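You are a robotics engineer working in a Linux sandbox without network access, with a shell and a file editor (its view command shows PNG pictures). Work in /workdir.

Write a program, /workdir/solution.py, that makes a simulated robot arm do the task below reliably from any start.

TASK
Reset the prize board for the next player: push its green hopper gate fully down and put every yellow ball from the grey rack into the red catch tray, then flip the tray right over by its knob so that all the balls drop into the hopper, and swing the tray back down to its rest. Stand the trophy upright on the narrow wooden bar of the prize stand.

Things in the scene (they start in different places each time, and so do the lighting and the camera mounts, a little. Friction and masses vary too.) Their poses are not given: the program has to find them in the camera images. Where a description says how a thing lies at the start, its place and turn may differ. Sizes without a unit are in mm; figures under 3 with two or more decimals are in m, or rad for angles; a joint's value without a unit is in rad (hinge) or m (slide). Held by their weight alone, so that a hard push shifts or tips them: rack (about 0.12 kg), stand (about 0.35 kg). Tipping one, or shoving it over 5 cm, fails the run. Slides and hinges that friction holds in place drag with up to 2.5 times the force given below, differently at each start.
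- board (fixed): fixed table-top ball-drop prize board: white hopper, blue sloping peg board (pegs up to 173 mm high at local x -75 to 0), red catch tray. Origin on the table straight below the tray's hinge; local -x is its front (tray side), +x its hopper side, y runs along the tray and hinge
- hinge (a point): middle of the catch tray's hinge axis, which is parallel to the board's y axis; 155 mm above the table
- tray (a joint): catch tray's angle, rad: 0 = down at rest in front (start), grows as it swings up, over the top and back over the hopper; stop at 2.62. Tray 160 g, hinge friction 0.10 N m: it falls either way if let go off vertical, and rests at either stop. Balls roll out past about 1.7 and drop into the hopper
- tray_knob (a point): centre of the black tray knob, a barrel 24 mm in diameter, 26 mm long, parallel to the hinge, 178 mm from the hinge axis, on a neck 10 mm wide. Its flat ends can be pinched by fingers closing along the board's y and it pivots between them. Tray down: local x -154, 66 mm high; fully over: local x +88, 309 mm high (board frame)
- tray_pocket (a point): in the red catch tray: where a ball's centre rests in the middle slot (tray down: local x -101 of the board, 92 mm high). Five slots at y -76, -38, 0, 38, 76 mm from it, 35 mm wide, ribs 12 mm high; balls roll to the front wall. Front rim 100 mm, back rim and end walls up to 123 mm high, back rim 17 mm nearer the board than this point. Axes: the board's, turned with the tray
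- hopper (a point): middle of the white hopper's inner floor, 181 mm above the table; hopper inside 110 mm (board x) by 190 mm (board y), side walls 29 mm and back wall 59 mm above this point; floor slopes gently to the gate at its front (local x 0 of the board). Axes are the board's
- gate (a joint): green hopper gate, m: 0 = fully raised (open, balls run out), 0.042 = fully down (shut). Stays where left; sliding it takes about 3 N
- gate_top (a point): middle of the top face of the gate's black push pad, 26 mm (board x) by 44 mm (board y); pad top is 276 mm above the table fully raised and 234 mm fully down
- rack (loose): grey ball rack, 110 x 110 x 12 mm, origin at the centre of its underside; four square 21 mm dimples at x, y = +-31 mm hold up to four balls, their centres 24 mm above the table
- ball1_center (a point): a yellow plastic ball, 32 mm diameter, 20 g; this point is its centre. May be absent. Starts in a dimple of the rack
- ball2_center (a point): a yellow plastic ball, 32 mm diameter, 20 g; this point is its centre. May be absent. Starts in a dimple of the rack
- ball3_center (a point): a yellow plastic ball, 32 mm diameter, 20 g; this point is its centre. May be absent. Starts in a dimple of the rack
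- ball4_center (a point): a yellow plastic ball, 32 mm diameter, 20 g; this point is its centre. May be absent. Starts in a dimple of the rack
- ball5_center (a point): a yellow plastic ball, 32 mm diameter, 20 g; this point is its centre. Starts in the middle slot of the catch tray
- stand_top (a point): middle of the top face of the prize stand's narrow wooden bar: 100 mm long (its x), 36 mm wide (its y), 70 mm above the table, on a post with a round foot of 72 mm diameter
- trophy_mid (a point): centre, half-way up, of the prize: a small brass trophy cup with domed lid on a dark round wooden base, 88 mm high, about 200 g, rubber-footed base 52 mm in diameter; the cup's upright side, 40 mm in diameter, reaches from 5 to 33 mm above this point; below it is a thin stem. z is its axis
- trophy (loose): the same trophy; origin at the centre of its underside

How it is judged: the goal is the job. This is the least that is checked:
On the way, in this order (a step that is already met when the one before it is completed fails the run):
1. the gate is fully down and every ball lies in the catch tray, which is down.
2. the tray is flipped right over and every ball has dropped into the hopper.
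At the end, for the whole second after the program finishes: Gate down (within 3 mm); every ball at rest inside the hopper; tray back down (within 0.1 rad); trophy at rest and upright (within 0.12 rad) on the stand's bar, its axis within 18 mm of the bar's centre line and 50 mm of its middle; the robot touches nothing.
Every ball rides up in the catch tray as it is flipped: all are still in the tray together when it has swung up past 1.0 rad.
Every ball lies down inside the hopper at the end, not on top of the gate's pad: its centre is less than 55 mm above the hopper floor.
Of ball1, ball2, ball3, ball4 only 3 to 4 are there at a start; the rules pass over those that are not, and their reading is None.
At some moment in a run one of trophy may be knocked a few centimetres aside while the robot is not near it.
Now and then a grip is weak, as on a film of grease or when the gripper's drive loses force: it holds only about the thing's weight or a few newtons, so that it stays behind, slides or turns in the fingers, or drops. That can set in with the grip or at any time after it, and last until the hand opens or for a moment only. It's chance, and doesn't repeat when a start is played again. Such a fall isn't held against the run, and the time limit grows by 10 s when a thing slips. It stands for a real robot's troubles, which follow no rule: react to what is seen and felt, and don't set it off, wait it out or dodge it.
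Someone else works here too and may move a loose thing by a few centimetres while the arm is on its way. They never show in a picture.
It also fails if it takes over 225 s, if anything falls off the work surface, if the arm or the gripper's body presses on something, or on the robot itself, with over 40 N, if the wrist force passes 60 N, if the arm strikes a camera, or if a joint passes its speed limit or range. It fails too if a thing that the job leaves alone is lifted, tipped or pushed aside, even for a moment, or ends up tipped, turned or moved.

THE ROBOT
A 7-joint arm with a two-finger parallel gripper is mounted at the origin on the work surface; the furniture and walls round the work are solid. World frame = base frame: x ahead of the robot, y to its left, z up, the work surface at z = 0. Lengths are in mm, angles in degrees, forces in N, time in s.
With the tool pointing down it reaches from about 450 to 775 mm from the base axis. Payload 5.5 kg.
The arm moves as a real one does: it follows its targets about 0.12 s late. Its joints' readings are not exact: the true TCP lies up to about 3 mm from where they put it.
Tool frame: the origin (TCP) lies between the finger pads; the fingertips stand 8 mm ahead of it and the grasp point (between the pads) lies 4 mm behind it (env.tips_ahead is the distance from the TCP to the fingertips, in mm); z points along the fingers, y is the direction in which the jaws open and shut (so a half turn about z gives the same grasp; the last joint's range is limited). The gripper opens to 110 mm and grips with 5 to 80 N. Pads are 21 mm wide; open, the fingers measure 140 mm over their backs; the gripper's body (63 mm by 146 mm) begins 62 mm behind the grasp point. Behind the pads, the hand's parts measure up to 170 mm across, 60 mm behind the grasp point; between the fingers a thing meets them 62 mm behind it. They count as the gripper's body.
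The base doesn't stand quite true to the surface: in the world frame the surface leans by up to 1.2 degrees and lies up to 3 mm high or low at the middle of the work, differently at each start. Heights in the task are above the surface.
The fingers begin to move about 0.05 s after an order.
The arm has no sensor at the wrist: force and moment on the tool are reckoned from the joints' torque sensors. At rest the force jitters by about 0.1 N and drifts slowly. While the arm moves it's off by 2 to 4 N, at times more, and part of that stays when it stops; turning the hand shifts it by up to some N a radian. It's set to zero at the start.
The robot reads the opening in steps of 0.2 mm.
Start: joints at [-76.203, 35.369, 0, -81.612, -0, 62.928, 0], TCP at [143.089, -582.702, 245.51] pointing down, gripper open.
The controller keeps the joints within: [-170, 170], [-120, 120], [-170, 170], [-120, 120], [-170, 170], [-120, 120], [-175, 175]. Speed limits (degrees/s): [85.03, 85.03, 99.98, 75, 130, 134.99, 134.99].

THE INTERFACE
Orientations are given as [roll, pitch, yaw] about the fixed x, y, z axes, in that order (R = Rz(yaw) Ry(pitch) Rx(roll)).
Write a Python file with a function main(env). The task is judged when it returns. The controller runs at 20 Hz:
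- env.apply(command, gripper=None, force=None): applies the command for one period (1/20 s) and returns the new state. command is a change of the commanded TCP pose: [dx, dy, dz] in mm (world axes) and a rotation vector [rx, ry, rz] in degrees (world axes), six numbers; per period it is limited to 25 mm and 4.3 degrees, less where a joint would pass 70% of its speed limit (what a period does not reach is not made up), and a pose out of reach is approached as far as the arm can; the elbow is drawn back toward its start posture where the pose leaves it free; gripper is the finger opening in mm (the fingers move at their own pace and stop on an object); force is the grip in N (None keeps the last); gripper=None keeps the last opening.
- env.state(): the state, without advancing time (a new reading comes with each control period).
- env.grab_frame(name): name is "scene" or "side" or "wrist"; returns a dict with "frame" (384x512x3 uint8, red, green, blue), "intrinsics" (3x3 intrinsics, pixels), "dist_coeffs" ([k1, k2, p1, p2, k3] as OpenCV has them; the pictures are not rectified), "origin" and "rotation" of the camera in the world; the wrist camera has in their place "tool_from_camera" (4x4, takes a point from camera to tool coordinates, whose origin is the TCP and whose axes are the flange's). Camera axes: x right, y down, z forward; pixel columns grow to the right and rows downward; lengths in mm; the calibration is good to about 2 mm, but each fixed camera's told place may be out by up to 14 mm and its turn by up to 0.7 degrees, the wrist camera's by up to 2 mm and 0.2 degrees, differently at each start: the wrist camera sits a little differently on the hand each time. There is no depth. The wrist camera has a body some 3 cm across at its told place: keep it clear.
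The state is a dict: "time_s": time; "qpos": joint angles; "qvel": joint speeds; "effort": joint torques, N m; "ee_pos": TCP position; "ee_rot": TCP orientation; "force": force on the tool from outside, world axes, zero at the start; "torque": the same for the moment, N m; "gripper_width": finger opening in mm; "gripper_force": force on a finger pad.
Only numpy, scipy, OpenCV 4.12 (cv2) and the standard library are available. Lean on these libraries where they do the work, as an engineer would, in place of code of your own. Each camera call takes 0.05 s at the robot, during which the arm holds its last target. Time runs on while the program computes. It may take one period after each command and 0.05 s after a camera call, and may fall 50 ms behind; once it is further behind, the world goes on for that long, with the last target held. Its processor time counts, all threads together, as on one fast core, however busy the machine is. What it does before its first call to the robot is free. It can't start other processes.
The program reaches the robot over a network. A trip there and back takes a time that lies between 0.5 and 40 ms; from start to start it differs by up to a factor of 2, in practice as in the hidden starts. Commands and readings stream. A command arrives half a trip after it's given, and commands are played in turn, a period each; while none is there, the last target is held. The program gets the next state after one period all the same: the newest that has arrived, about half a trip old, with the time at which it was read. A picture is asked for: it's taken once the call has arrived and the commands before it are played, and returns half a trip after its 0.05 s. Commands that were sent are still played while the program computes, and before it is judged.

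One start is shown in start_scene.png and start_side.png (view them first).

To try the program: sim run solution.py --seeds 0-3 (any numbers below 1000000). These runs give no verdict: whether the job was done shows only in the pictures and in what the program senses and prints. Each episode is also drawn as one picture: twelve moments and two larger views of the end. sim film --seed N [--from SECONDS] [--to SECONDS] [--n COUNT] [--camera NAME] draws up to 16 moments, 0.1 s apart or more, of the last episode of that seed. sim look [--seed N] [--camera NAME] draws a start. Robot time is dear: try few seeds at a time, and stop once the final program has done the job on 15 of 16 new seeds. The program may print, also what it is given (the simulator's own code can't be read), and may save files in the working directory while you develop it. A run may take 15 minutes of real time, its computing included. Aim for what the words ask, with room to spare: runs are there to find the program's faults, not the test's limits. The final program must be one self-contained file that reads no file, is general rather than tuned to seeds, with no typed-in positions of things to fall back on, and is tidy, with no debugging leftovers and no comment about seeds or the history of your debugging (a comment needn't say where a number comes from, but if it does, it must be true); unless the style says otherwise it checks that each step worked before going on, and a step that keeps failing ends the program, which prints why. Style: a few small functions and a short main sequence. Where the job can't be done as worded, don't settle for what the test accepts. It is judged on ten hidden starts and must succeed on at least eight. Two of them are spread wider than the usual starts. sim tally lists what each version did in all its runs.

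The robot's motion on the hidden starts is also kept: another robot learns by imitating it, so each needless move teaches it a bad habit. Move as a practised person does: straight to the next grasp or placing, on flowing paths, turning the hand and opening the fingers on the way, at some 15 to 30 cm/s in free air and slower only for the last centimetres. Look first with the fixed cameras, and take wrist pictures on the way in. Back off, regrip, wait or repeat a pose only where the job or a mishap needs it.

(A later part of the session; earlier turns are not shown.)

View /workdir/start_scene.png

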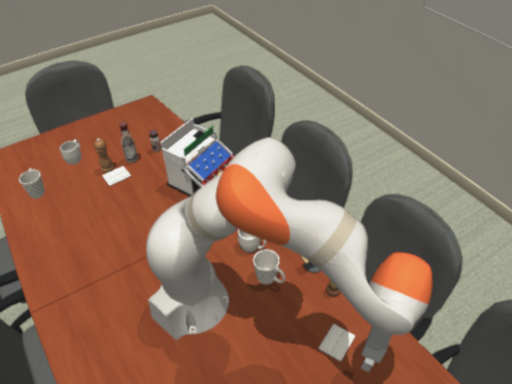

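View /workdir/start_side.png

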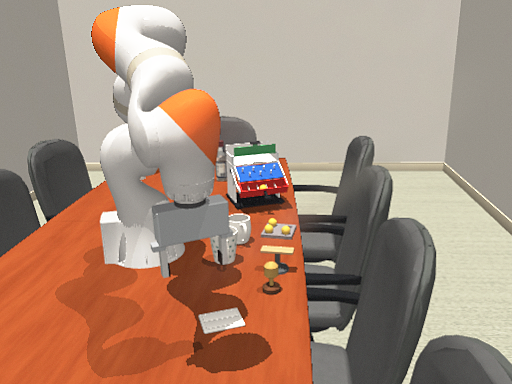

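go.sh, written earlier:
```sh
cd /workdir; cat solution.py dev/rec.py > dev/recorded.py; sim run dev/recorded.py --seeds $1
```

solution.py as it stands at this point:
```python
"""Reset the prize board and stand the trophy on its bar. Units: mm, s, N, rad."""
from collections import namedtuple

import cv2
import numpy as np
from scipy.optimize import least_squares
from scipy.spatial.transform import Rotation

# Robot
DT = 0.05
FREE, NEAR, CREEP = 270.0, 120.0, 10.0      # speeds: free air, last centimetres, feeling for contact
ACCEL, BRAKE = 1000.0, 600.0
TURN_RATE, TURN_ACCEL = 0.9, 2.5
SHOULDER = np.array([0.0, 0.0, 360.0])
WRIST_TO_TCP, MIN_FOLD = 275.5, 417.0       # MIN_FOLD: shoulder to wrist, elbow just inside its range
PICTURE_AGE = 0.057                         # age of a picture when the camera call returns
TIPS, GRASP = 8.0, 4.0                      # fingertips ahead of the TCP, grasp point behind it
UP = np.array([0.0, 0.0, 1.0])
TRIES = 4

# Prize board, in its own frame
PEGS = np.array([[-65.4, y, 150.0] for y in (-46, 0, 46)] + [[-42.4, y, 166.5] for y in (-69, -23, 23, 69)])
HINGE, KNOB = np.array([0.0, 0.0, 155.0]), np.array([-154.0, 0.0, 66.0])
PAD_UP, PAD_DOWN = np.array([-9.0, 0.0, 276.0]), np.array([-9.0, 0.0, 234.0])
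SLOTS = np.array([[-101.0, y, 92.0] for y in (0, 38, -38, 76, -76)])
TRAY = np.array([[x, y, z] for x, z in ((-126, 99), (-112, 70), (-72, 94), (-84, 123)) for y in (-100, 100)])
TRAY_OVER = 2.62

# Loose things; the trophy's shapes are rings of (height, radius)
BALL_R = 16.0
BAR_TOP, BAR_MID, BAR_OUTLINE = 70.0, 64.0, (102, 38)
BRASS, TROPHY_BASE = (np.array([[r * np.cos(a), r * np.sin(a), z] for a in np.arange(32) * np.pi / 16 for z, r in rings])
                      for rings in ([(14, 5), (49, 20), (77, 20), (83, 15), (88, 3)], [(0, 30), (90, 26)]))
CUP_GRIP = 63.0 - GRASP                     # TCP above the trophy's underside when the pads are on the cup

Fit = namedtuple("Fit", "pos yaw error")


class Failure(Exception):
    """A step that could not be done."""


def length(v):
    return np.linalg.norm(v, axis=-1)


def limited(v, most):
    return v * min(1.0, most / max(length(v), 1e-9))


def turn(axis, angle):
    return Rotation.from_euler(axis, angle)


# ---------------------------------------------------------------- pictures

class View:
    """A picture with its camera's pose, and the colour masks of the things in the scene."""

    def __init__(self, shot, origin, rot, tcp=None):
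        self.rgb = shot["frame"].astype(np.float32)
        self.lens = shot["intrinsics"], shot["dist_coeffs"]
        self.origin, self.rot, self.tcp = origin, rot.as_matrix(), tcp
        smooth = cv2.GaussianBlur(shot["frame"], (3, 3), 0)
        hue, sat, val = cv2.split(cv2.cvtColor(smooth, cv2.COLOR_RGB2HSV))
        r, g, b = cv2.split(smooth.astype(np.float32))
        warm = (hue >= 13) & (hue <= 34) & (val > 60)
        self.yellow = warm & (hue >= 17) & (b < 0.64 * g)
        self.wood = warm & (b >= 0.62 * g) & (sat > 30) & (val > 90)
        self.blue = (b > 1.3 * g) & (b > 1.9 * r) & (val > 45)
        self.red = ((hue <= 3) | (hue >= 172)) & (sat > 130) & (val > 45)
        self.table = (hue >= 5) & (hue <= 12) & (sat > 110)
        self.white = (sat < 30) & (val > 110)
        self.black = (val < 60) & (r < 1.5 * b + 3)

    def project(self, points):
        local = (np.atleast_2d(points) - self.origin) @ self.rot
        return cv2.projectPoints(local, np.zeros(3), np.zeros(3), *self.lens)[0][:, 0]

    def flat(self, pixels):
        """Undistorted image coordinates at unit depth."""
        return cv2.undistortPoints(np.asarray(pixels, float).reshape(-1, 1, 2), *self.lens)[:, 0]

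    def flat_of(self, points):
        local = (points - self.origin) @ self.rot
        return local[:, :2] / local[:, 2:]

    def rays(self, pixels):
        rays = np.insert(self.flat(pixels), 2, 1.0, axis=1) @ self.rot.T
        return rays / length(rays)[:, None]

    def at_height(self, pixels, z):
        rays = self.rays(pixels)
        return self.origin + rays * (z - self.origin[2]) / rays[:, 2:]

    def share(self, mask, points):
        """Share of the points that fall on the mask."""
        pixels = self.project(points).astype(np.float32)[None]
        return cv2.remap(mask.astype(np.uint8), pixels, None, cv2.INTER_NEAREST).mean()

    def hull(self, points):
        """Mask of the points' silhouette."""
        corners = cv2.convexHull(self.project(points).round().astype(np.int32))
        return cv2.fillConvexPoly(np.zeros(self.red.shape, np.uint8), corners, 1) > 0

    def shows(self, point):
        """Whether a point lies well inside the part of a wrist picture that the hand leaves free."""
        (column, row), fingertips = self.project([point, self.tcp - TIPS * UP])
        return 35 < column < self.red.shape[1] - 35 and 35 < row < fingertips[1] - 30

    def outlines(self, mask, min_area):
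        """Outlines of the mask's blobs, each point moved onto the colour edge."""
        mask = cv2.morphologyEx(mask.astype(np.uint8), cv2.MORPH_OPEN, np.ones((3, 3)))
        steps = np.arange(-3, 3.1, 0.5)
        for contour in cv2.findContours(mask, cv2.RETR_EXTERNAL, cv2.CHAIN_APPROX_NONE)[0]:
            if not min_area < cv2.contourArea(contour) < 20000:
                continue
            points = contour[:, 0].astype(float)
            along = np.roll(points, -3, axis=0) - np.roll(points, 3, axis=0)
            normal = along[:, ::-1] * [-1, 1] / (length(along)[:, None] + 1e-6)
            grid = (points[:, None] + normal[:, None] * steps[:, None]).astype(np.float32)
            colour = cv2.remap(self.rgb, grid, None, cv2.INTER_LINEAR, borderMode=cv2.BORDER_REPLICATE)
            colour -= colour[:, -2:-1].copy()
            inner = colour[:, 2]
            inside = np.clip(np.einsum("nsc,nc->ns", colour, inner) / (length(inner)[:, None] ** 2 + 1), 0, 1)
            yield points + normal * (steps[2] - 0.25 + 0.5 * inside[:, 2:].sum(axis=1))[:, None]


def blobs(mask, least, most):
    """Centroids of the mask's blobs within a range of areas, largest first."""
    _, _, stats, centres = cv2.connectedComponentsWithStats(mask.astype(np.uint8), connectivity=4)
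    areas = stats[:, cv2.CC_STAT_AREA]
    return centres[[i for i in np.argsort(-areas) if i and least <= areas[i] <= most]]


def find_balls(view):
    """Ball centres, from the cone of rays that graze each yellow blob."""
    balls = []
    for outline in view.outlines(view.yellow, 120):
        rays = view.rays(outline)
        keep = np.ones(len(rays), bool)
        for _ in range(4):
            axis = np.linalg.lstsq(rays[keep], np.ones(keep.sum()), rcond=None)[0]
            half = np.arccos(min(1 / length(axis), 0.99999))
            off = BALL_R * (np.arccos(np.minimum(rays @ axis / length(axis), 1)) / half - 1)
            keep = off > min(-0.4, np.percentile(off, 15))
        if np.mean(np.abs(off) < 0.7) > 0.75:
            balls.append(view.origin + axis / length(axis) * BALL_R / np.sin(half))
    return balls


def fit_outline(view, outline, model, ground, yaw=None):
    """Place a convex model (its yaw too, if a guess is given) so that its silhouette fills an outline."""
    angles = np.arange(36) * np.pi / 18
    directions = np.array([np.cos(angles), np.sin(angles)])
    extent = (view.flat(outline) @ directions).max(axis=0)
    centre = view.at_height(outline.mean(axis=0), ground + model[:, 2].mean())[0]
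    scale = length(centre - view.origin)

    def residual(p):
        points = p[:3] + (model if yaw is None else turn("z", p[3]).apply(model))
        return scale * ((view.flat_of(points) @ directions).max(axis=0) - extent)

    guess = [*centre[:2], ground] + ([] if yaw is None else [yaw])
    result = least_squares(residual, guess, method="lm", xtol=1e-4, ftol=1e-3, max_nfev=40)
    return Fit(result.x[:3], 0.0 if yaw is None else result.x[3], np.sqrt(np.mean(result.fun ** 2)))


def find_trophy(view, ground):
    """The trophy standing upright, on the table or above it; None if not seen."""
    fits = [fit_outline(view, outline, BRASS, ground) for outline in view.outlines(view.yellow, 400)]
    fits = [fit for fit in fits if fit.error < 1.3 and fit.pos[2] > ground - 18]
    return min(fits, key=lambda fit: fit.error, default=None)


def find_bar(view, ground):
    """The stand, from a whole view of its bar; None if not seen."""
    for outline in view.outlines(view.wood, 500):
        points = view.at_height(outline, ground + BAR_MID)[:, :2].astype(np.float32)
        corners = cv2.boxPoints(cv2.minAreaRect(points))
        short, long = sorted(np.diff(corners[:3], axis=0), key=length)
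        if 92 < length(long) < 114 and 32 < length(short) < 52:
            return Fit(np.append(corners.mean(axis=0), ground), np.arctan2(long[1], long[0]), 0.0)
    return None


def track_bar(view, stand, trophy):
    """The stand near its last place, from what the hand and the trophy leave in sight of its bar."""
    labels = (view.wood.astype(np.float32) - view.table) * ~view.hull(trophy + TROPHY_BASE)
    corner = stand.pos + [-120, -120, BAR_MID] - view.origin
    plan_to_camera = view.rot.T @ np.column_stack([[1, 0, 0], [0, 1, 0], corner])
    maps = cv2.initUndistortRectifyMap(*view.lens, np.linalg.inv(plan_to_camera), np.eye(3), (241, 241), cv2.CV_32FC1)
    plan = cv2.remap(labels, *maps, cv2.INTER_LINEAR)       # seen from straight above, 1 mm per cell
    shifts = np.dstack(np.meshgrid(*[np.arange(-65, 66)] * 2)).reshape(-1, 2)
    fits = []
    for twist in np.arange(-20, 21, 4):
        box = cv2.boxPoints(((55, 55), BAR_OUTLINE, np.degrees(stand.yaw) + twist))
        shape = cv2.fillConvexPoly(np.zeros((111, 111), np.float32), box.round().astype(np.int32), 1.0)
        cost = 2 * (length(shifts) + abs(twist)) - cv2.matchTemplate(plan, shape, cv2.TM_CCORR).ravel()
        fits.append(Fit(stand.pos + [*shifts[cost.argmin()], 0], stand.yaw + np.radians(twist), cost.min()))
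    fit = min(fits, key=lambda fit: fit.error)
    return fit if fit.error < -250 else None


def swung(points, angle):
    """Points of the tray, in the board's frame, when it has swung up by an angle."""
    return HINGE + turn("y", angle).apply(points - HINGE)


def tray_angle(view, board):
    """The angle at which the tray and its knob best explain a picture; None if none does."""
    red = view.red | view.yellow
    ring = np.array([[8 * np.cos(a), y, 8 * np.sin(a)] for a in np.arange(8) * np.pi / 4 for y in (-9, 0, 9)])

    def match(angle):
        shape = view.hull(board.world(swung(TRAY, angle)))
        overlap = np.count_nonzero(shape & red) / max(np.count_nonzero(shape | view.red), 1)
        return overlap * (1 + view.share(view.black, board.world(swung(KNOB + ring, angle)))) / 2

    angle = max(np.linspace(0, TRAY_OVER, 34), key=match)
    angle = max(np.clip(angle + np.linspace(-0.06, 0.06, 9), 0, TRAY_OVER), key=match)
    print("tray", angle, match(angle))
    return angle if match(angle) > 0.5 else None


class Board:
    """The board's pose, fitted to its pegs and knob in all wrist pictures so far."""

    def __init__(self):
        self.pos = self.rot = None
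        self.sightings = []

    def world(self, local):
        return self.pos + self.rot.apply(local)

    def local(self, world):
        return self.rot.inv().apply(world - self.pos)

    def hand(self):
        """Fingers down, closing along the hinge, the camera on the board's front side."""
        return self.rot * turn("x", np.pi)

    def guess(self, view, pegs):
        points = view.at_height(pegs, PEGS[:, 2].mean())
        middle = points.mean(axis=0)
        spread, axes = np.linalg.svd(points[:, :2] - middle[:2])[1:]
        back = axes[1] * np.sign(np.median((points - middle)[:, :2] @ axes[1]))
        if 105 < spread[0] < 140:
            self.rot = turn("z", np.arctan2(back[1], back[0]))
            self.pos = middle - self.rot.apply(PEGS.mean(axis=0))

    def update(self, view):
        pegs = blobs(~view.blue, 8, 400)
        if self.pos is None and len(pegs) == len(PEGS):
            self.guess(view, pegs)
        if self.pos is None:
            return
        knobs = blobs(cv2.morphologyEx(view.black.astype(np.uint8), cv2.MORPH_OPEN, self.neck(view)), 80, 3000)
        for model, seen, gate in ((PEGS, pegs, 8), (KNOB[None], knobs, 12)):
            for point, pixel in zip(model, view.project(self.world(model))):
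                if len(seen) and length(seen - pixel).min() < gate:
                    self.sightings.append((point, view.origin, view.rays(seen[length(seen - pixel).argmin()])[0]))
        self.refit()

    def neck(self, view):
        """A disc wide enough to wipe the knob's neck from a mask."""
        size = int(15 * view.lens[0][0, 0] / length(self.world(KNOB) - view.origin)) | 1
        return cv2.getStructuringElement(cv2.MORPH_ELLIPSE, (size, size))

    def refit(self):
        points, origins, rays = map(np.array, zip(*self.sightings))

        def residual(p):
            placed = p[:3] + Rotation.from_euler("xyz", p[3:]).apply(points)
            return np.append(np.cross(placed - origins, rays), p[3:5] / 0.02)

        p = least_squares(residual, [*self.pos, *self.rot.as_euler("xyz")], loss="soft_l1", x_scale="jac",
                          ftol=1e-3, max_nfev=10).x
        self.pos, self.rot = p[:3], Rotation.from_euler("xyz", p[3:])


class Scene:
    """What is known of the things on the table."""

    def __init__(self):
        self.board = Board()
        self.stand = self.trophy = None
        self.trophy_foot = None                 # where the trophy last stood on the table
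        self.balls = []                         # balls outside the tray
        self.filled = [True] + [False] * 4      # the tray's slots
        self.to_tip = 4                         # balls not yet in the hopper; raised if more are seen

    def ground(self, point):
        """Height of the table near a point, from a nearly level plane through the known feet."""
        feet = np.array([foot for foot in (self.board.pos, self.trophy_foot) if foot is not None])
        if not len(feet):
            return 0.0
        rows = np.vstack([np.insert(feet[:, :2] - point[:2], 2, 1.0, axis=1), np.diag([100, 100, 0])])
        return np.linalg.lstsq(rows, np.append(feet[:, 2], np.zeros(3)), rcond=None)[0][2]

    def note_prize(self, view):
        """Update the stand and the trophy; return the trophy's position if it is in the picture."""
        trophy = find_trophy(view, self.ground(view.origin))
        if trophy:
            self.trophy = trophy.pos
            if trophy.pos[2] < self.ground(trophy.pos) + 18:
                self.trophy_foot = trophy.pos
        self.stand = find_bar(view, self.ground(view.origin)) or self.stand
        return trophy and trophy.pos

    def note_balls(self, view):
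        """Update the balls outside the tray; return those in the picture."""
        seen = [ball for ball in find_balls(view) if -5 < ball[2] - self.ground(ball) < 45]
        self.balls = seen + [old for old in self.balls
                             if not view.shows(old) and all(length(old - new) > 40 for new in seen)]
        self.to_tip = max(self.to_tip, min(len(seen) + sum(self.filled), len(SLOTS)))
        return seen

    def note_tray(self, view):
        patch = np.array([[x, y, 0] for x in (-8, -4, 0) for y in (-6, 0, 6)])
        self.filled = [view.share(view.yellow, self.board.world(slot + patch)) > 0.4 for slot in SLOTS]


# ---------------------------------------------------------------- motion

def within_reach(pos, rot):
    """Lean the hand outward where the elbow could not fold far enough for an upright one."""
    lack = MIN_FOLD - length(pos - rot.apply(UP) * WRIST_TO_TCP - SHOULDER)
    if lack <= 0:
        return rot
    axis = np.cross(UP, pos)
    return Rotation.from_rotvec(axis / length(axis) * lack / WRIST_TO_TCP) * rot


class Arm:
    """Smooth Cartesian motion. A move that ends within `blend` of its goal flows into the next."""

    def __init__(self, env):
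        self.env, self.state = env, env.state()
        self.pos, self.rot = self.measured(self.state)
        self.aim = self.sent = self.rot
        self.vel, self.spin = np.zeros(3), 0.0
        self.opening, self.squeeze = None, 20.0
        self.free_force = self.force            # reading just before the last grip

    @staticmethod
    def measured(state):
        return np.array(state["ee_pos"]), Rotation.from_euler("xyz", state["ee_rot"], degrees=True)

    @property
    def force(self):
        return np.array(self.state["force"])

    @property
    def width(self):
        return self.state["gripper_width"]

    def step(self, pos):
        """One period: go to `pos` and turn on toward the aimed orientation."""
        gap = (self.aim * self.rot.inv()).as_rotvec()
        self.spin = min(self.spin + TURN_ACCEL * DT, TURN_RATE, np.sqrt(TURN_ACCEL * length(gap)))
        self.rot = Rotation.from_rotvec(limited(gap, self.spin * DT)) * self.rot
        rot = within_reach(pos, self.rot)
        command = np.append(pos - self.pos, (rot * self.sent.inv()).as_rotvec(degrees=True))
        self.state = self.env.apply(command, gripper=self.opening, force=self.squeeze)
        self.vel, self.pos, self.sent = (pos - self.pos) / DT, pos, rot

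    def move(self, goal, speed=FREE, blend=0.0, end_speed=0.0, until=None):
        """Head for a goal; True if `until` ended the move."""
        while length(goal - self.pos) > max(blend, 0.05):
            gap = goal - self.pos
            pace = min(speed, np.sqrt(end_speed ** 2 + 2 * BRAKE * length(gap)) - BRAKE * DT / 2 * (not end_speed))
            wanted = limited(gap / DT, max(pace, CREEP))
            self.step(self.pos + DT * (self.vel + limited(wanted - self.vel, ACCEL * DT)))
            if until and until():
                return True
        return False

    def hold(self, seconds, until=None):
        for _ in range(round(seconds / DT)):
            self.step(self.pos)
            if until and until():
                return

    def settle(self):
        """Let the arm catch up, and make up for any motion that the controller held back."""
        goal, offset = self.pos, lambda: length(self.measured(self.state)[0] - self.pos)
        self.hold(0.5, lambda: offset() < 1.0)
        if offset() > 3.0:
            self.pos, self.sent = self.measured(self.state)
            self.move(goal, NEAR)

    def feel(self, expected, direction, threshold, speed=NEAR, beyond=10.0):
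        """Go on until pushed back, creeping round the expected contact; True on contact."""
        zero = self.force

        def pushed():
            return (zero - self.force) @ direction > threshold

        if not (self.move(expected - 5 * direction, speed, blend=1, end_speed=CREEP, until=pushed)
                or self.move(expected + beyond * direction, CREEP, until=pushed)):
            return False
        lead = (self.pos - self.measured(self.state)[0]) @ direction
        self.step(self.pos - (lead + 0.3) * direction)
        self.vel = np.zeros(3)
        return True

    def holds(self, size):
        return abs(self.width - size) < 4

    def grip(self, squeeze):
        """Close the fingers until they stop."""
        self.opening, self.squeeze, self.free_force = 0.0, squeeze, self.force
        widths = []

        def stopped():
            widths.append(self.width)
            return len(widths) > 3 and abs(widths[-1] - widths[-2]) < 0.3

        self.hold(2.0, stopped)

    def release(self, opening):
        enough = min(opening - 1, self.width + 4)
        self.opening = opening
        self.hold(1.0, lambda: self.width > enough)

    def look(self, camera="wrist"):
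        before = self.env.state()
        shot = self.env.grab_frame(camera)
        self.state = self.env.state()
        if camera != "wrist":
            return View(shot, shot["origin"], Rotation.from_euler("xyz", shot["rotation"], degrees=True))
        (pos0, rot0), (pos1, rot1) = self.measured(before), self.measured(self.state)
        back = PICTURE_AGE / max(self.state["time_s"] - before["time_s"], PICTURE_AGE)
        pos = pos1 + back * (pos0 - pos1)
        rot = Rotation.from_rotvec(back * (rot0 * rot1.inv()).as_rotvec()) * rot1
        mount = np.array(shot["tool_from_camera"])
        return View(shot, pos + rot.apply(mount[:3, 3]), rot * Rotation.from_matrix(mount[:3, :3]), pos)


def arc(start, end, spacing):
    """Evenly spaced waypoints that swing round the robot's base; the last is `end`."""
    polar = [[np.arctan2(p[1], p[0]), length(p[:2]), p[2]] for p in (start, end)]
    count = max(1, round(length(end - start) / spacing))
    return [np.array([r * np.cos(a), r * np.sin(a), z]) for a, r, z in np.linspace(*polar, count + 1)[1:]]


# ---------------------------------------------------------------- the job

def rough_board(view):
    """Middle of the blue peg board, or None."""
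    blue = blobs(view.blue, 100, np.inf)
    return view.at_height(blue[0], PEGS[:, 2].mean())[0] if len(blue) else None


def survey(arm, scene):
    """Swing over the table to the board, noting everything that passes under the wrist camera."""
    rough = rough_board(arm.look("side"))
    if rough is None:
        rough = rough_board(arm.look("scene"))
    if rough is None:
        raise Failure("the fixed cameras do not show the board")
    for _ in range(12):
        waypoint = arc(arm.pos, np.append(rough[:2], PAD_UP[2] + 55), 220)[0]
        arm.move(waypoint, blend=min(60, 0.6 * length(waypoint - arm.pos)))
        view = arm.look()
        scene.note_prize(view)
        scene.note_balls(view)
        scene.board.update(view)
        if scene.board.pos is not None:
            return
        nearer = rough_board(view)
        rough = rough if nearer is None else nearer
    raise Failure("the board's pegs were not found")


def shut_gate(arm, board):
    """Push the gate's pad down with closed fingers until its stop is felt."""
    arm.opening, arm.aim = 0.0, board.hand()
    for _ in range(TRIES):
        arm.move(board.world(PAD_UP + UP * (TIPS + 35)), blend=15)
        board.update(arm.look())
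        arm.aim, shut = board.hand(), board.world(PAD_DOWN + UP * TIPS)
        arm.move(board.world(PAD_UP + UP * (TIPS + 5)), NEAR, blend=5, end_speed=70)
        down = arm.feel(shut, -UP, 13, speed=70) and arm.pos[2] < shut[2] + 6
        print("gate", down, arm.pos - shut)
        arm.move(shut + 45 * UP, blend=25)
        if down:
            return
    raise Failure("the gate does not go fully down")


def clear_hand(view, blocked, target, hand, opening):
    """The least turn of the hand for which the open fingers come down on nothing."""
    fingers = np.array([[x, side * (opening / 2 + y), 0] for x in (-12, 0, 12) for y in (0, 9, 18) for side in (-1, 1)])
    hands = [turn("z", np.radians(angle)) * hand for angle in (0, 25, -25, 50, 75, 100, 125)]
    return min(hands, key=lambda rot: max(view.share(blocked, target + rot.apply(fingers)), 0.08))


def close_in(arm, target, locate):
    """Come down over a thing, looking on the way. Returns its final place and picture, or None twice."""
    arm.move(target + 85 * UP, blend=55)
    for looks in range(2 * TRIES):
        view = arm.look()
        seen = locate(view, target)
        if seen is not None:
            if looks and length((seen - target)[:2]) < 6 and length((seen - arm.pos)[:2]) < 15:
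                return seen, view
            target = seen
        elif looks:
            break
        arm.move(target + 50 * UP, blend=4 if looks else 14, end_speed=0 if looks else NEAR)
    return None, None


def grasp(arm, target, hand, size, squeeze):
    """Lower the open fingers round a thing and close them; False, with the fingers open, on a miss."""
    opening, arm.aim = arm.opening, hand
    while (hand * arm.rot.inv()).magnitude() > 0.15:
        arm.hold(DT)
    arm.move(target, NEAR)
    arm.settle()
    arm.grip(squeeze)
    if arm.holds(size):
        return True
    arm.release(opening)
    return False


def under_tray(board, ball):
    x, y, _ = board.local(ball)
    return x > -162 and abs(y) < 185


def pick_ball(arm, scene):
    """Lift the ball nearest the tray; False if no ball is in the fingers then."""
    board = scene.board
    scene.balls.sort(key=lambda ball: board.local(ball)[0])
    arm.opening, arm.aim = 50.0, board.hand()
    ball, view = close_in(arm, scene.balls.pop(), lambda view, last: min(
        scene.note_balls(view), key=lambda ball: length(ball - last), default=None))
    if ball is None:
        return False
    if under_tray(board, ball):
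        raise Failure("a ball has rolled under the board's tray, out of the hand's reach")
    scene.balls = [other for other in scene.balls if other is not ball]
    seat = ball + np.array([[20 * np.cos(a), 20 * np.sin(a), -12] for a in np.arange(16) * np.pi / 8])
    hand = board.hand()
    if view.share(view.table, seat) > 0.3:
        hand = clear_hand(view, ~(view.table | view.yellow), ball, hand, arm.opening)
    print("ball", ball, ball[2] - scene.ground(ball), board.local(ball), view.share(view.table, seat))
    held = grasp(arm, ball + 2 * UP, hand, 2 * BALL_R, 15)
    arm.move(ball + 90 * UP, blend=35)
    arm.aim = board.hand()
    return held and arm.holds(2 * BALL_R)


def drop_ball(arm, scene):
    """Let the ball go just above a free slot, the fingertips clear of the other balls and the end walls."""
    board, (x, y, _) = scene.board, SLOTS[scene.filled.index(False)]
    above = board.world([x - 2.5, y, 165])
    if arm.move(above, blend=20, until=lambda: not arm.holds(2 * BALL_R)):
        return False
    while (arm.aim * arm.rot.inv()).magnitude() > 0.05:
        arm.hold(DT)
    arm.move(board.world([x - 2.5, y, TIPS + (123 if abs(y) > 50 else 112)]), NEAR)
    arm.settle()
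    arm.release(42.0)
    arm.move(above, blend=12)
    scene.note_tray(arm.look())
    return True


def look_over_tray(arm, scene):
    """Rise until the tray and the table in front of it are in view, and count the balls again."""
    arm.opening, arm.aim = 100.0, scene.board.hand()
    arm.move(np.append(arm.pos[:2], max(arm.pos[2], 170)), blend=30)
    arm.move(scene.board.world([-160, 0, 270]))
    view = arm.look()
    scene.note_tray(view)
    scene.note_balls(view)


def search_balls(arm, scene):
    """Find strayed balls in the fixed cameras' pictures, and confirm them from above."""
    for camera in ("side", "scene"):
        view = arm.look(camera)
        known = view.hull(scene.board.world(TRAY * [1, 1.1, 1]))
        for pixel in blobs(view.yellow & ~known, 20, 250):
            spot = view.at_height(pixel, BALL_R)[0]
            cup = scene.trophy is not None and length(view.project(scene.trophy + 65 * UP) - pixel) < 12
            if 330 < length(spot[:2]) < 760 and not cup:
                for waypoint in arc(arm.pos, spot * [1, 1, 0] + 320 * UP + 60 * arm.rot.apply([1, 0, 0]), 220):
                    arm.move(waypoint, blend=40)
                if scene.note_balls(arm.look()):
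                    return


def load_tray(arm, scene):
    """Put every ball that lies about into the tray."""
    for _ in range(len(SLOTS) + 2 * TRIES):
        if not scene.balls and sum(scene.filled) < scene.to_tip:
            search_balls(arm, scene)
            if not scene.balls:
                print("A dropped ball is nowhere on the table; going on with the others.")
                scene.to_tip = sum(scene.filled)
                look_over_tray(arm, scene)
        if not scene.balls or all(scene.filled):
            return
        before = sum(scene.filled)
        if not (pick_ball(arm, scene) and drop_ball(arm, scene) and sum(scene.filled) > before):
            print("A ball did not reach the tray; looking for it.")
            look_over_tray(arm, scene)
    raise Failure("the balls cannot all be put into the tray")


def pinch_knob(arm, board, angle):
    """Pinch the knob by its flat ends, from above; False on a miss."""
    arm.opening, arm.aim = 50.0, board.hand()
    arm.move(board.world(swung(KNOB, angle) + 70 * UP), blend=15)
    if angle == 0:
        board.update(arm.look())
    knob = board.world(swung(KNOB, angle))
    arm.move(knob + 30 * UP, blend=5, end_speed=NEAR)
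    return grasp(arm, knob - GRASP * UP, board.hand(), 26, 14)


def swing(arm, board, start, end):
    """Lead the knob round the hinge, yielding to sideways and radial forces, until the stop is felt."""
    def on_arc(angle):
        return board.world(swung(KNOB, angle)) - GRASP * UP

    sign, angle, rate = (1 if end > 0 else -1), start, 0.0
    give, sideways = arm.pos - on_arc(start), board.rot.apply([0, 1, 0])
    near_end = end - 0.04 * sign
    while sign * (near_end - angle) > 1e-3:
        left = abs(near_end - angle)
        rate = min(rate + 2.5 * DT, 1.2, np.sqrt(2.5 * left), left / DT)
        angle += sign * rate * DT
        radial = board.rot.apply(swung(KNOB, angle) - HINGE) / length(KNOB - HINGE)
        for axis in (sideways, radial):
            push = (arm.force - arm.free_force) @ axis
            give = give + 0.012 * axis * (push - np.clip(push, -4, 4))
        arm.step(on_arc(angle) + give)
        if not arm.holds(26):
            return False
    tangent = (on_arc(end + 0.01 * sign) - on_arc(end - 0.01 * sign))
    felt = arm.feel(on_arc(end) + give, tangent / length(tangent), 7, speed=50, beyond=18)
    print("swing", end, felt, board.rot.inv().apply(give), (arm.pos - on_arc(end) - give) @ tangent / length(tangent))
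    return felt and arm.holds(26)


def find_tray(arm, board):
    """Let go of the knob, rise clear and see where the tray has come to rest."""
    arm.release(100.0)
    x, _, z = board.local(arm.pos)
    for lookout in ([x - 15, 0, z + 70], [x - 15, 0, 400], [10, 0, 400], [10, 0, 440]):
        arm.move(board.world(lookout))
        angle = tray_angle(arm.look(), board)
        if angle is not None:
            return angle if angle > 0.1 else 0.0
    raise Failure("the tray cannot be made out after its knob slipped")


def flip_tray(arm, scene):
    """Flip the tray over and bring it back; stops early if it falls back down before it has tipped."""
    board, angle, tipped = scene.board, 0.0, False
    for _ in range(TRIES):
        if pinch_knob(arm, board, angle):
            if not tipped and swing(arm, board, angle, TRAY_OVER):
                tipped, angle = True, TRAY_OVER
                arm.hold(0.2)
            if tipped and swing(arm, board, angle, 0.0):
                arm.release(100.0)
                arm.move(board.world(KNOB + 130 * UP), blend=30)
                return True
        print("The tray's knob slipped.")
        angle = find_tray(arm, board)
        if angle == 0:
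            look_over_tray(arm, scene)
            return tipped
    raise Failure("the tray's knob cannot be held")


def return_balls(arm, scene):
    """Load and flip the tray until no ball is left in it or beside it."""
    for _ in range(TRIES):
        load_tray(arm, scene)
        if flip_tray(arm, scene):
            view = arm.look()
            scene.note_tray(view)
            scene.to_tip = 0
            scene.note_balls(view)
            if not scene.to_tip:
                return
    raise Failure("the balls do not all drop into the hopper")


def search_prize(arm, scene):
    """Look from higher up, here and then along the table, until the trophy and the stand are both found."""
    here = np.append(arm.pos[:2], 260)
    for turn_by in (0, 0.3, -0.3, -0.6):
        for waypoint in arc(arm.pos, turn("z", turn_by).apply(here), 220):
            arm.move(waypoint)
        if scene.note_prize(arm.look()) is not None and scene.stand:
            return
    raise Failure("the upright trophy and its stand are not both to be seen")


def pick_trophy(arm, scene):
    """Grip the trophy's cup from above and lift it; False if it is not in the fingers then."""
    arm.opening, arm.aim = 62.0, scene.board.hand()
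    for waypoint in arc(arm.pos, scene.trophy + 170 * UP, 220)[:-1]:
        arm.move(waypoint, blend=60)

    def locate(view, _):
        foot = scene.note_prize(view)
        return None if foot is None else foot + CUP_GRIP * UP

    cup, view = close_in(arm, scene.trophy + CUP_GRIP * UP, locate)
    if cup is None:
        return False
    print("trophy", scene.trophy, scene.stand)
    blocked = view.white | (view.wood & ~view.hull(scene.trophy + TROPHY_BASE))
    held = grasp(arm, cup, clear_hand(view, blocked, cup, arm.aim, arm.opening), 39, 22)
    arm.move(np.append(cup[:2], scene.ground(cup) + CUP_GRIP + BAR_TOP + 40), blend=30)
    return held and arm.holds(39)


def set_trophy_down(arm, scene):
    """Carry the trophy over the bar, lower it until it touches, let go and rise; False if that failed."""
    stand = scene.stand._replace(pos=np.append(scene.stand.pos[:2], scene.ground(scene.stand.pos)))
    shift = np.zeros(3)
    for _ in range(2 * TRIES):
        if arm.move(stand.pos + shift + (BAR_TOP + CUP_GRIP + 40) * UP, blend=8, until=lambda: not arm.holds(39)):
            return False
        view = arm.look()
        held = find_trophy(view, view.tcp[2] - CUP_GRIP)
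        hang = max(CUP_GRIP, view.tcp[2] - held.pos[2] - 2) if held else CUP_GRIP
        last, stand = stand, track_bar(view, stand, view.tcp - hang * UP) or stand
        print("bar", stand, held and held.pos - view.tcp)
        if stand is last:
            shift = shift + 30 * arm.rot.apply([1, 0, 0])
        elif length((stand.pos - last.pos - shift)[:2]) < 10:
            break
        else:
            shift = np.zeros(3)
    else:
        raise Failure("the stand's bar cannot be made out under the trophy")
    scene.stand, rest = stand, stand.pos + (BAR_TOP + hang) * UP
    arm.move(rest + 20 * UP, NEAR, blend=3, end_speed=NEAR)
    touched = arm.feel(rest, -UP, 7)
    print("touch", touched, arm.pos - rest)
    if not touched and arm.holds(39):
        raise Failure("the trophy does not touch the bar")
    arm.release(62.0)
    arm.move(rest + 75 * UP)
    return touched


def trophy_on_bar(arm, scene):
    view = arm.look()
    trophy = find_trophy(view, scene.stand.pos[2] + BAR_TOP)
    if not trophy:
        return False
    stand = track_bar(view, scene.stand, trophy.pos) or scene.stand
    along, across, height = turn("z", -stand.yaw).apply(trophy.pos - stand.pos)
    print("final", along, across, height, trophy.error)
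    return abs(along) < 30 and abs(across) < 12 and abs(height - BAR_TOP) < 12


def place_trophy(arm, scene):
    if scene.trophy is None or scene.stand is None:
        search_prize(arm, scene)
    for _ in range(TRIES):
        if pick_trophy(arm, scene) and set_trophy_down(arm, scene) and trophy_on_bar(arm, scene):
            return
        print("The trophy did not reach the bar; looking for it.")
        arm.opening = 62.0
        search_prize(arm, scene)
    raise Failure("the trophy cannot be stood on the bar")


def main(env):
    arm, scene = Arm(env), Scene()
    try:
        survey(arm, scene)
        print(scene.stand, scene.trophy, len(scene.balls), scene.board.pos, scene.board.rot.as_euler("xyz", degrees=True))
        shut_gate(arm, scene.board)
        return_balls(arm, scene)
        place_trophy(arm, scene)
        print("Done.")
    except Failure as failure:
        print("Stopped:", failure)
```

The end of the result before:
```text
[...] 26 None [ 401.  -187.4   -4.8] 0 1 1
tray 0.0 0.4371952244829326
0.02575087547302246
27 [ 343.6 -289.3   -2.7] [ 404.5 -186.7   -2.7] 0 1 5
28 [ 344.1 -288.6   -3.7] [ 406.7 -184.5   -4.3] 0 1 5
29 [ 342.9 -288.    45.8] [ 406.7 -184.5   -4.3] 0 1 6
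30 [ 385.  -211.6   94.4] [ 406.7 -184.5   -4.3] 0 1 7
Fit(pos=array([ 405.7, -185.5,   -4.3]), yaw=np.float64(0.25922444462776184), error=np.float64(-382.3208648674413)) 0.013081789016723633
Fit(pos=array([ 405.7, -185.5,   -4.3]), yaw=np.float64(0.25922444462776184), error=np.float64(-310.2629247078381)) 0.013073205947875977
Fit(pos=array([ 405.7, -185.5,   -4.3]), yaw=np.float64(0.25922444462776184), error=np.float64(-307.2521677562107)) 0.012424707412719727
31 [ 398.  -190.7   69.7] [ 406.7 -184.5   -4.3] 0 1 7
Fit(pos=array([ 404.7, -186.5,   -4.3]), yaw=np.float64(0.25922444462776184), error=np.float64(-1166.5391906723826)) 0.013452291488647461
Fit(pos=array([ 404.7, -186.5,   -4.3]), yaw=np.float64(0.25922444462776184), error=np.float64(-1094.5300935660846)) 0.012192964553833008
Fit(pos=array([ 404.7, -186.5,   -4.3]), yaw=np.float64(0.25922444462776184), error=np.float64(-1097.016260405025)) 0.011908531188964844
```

```bash
cd /workdir; sed -i 's/fit.error < -250/fit.error < -150/' solution.py; sh dev/go.sh 1-4
```

```text
seed 1: ran (38.73 s, 0.23 s of it while the program computed)
  peaks (forces smoothed over 0.04 s; joint_speed as a share of its limit): {'wrist_N': 39.35, 'joint_speed': 0.45}; upsets: ['trophy knocked at 35.2 s']
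  printed:
    Fit(pos=array([ 269.17, -331.65,  -12.02]), yaw=np.float32(0.64408123), error=0.0) [ 414.44 -279.1   -12.02] 3 [416.34 240.23   0.96] [ 0.08  0.06 97.01]
    gate True [0.   0.   1.31]
    ball [484.95  10.74  22.75] 28.49002663341365 [-236.85  -40.61   22.15] 0.0
    ball [419.94 -48.29  21.6 ] 28.5391786508276 [-287.35   31.21   20.39] 0.0
    ball [482.43 -52.02  21.63] 28.6474950992034 [-298.81  -30.32   20.61] 0.0
    swing 2.62 True [ 0.69  1.57 -0.52] 4.864641408279378
    swing 0.0 True [ 3.68  1.08 -1.46] -1.6650706948063763
    trophy [ 415.98 -274.69   -4.3 ] Fit(pos=array([ 272.92, -324.79,   -4.66]), yaw=np.float32(0.6418496), error=0.0)
    bar Fit(pos=array([ 277.92, -326.79,   -4.57]), yaw=np.float64(0.6418495774269104), error=np.float64(-1777.448908666981)) [  1.03  -1.81 -56.32]
    touch True [-0.    0.    2.58]
    final -0.10367122232423648 -0.9644168493369941 70.81778707727847 0.46989648479376894
    Done.
    ended at 34.6833 max|F| (46, 'shut_gate/feel') max q7 123.0 min q4 -119.0
    HOPPER []
    rec 129555
seed 2: stopped at 13.35 s: the force at the wrist passed 60 N (13.35 s, 0.17 s of it while the program computed)
  peaks (forces smoothed over 0.04 s; joint_speed as a share of its limit): {'wrist_N': 60.0, 'joint_speed': 0.44}
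  printed:
    Fit(pos=array([ 412.52, -127.12,  -14.8 ]), yaw=np.float32(-0.55709165), error=0.0) [ 265.24 -339.01  -14.8 ] 3 [431.42 399.15   2.97] [-0.03  0.02 82.36]
    gate True [0.   0.   3.43]
    ball [434.17 150.61  19.94] 23.349064467036527 [-246.19  -35.33   17.11] 0.0
    ball [494.21 135.12  18.33] 21.78698519276776 [-253.8   -96.87   15.4 ] 0.0
seed 3: ran (41.76 s, 0.11 s of it while the program computed)
  peaks (forces smoothed over 0.04 s; joint_speed as a share of its limit): {'wrist_N': 35.49, 'joint_speed': 0.48}; upsets: ['trophy was moved 25 mm at 2.5 s', 'trophy knocked at 31.2 s']
  printed:
    Fit(pos=array([ 303.01, -331.57,   -2.78]), yaw=np.float32(-0.6704134), error=0.0) [441.58 -62.56  -0.87] 4 [410.79 273.65   0.3 ] [-0.4  -0.05 91.85]
    gate True [0.   0.   2.89]
    ball [429.71  80.95  22.16] 23.886550362984117 [-193.99  -13.26   23.51] 0.0
    ball [490.43  71.91  23.36] 25.01489170868026 [-204.66  -73.73   23.86] 0.0
    ball [420.56  19.34  21.33] 22.75370759512906 [-255.33   -2.45   22.4 ] 0.0
    ball [481.32  10.7   22.55] 23.903333034722774 [-265.59  -62.98   22.78] 0.0
    swing 2.62 True [0.12 1.38 0.89] 6.550595058746782
    swing 0.0 True [ 6.1   0.76 -1.22] -2.4706066304570045
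    trophy [388.35 -66.1   -5.15] Fit(pos=array([ 303.01, -331.57,   -2.78]), yaw=np.float32(-0.6704134), error=0.0)
    bar Fit(pos=array([ 303.01, -330.57,   -6.75]), yaw=np.float64(-0.6704133749008179), error=np.float64(-2655.25244140625)) [ -0.76  -0.44 -62.82]
    touch True [0.   0.   1.57]
    final 0.653442098097766 -1.2240521731095944 69.59150529370466 0.34117704035383994
    Done.
    ended at 37.6333 max|F| (41, 'shut_gate/feel') max q7 133.0 min q4 -119.0
    HOPPER []
    rec 86736
seed 4: stopped at 8.53 s: the force at the wrist passed 60 N (8.53 s)
  peaks (forces smoothed over 0.04 s; joint_speed as a share of its limit): {'wrist_N': 62.75, 'joint_speed': 0.47}
  printed:
    Fit(pos=array([ 396.41, -205.11,   -5.3 ]), yaw=np.float32(-0.38980752), error=0.0) [ 331.88 -364.72   -5.3 ] 3 [437.94 334.44   2.22] [-0.    0.3  82.06]
    gate True [ 0.    0.   -0.12]
    ball [415.8  104.11  20.06] 19.763607918690855 [-230.41   -9.69   15.72] 0.0
seed 1 drawn, picture: /workdir/pics/film_19_1.png
seed 2 drawn, picture: /workdir/pics/film_19_2.png
seed 3 drawn, picture: /workdir/pics/film_19_3.png
seed 4 drawn, picture: /workdir/pics/film_19_4.png
4 run
```

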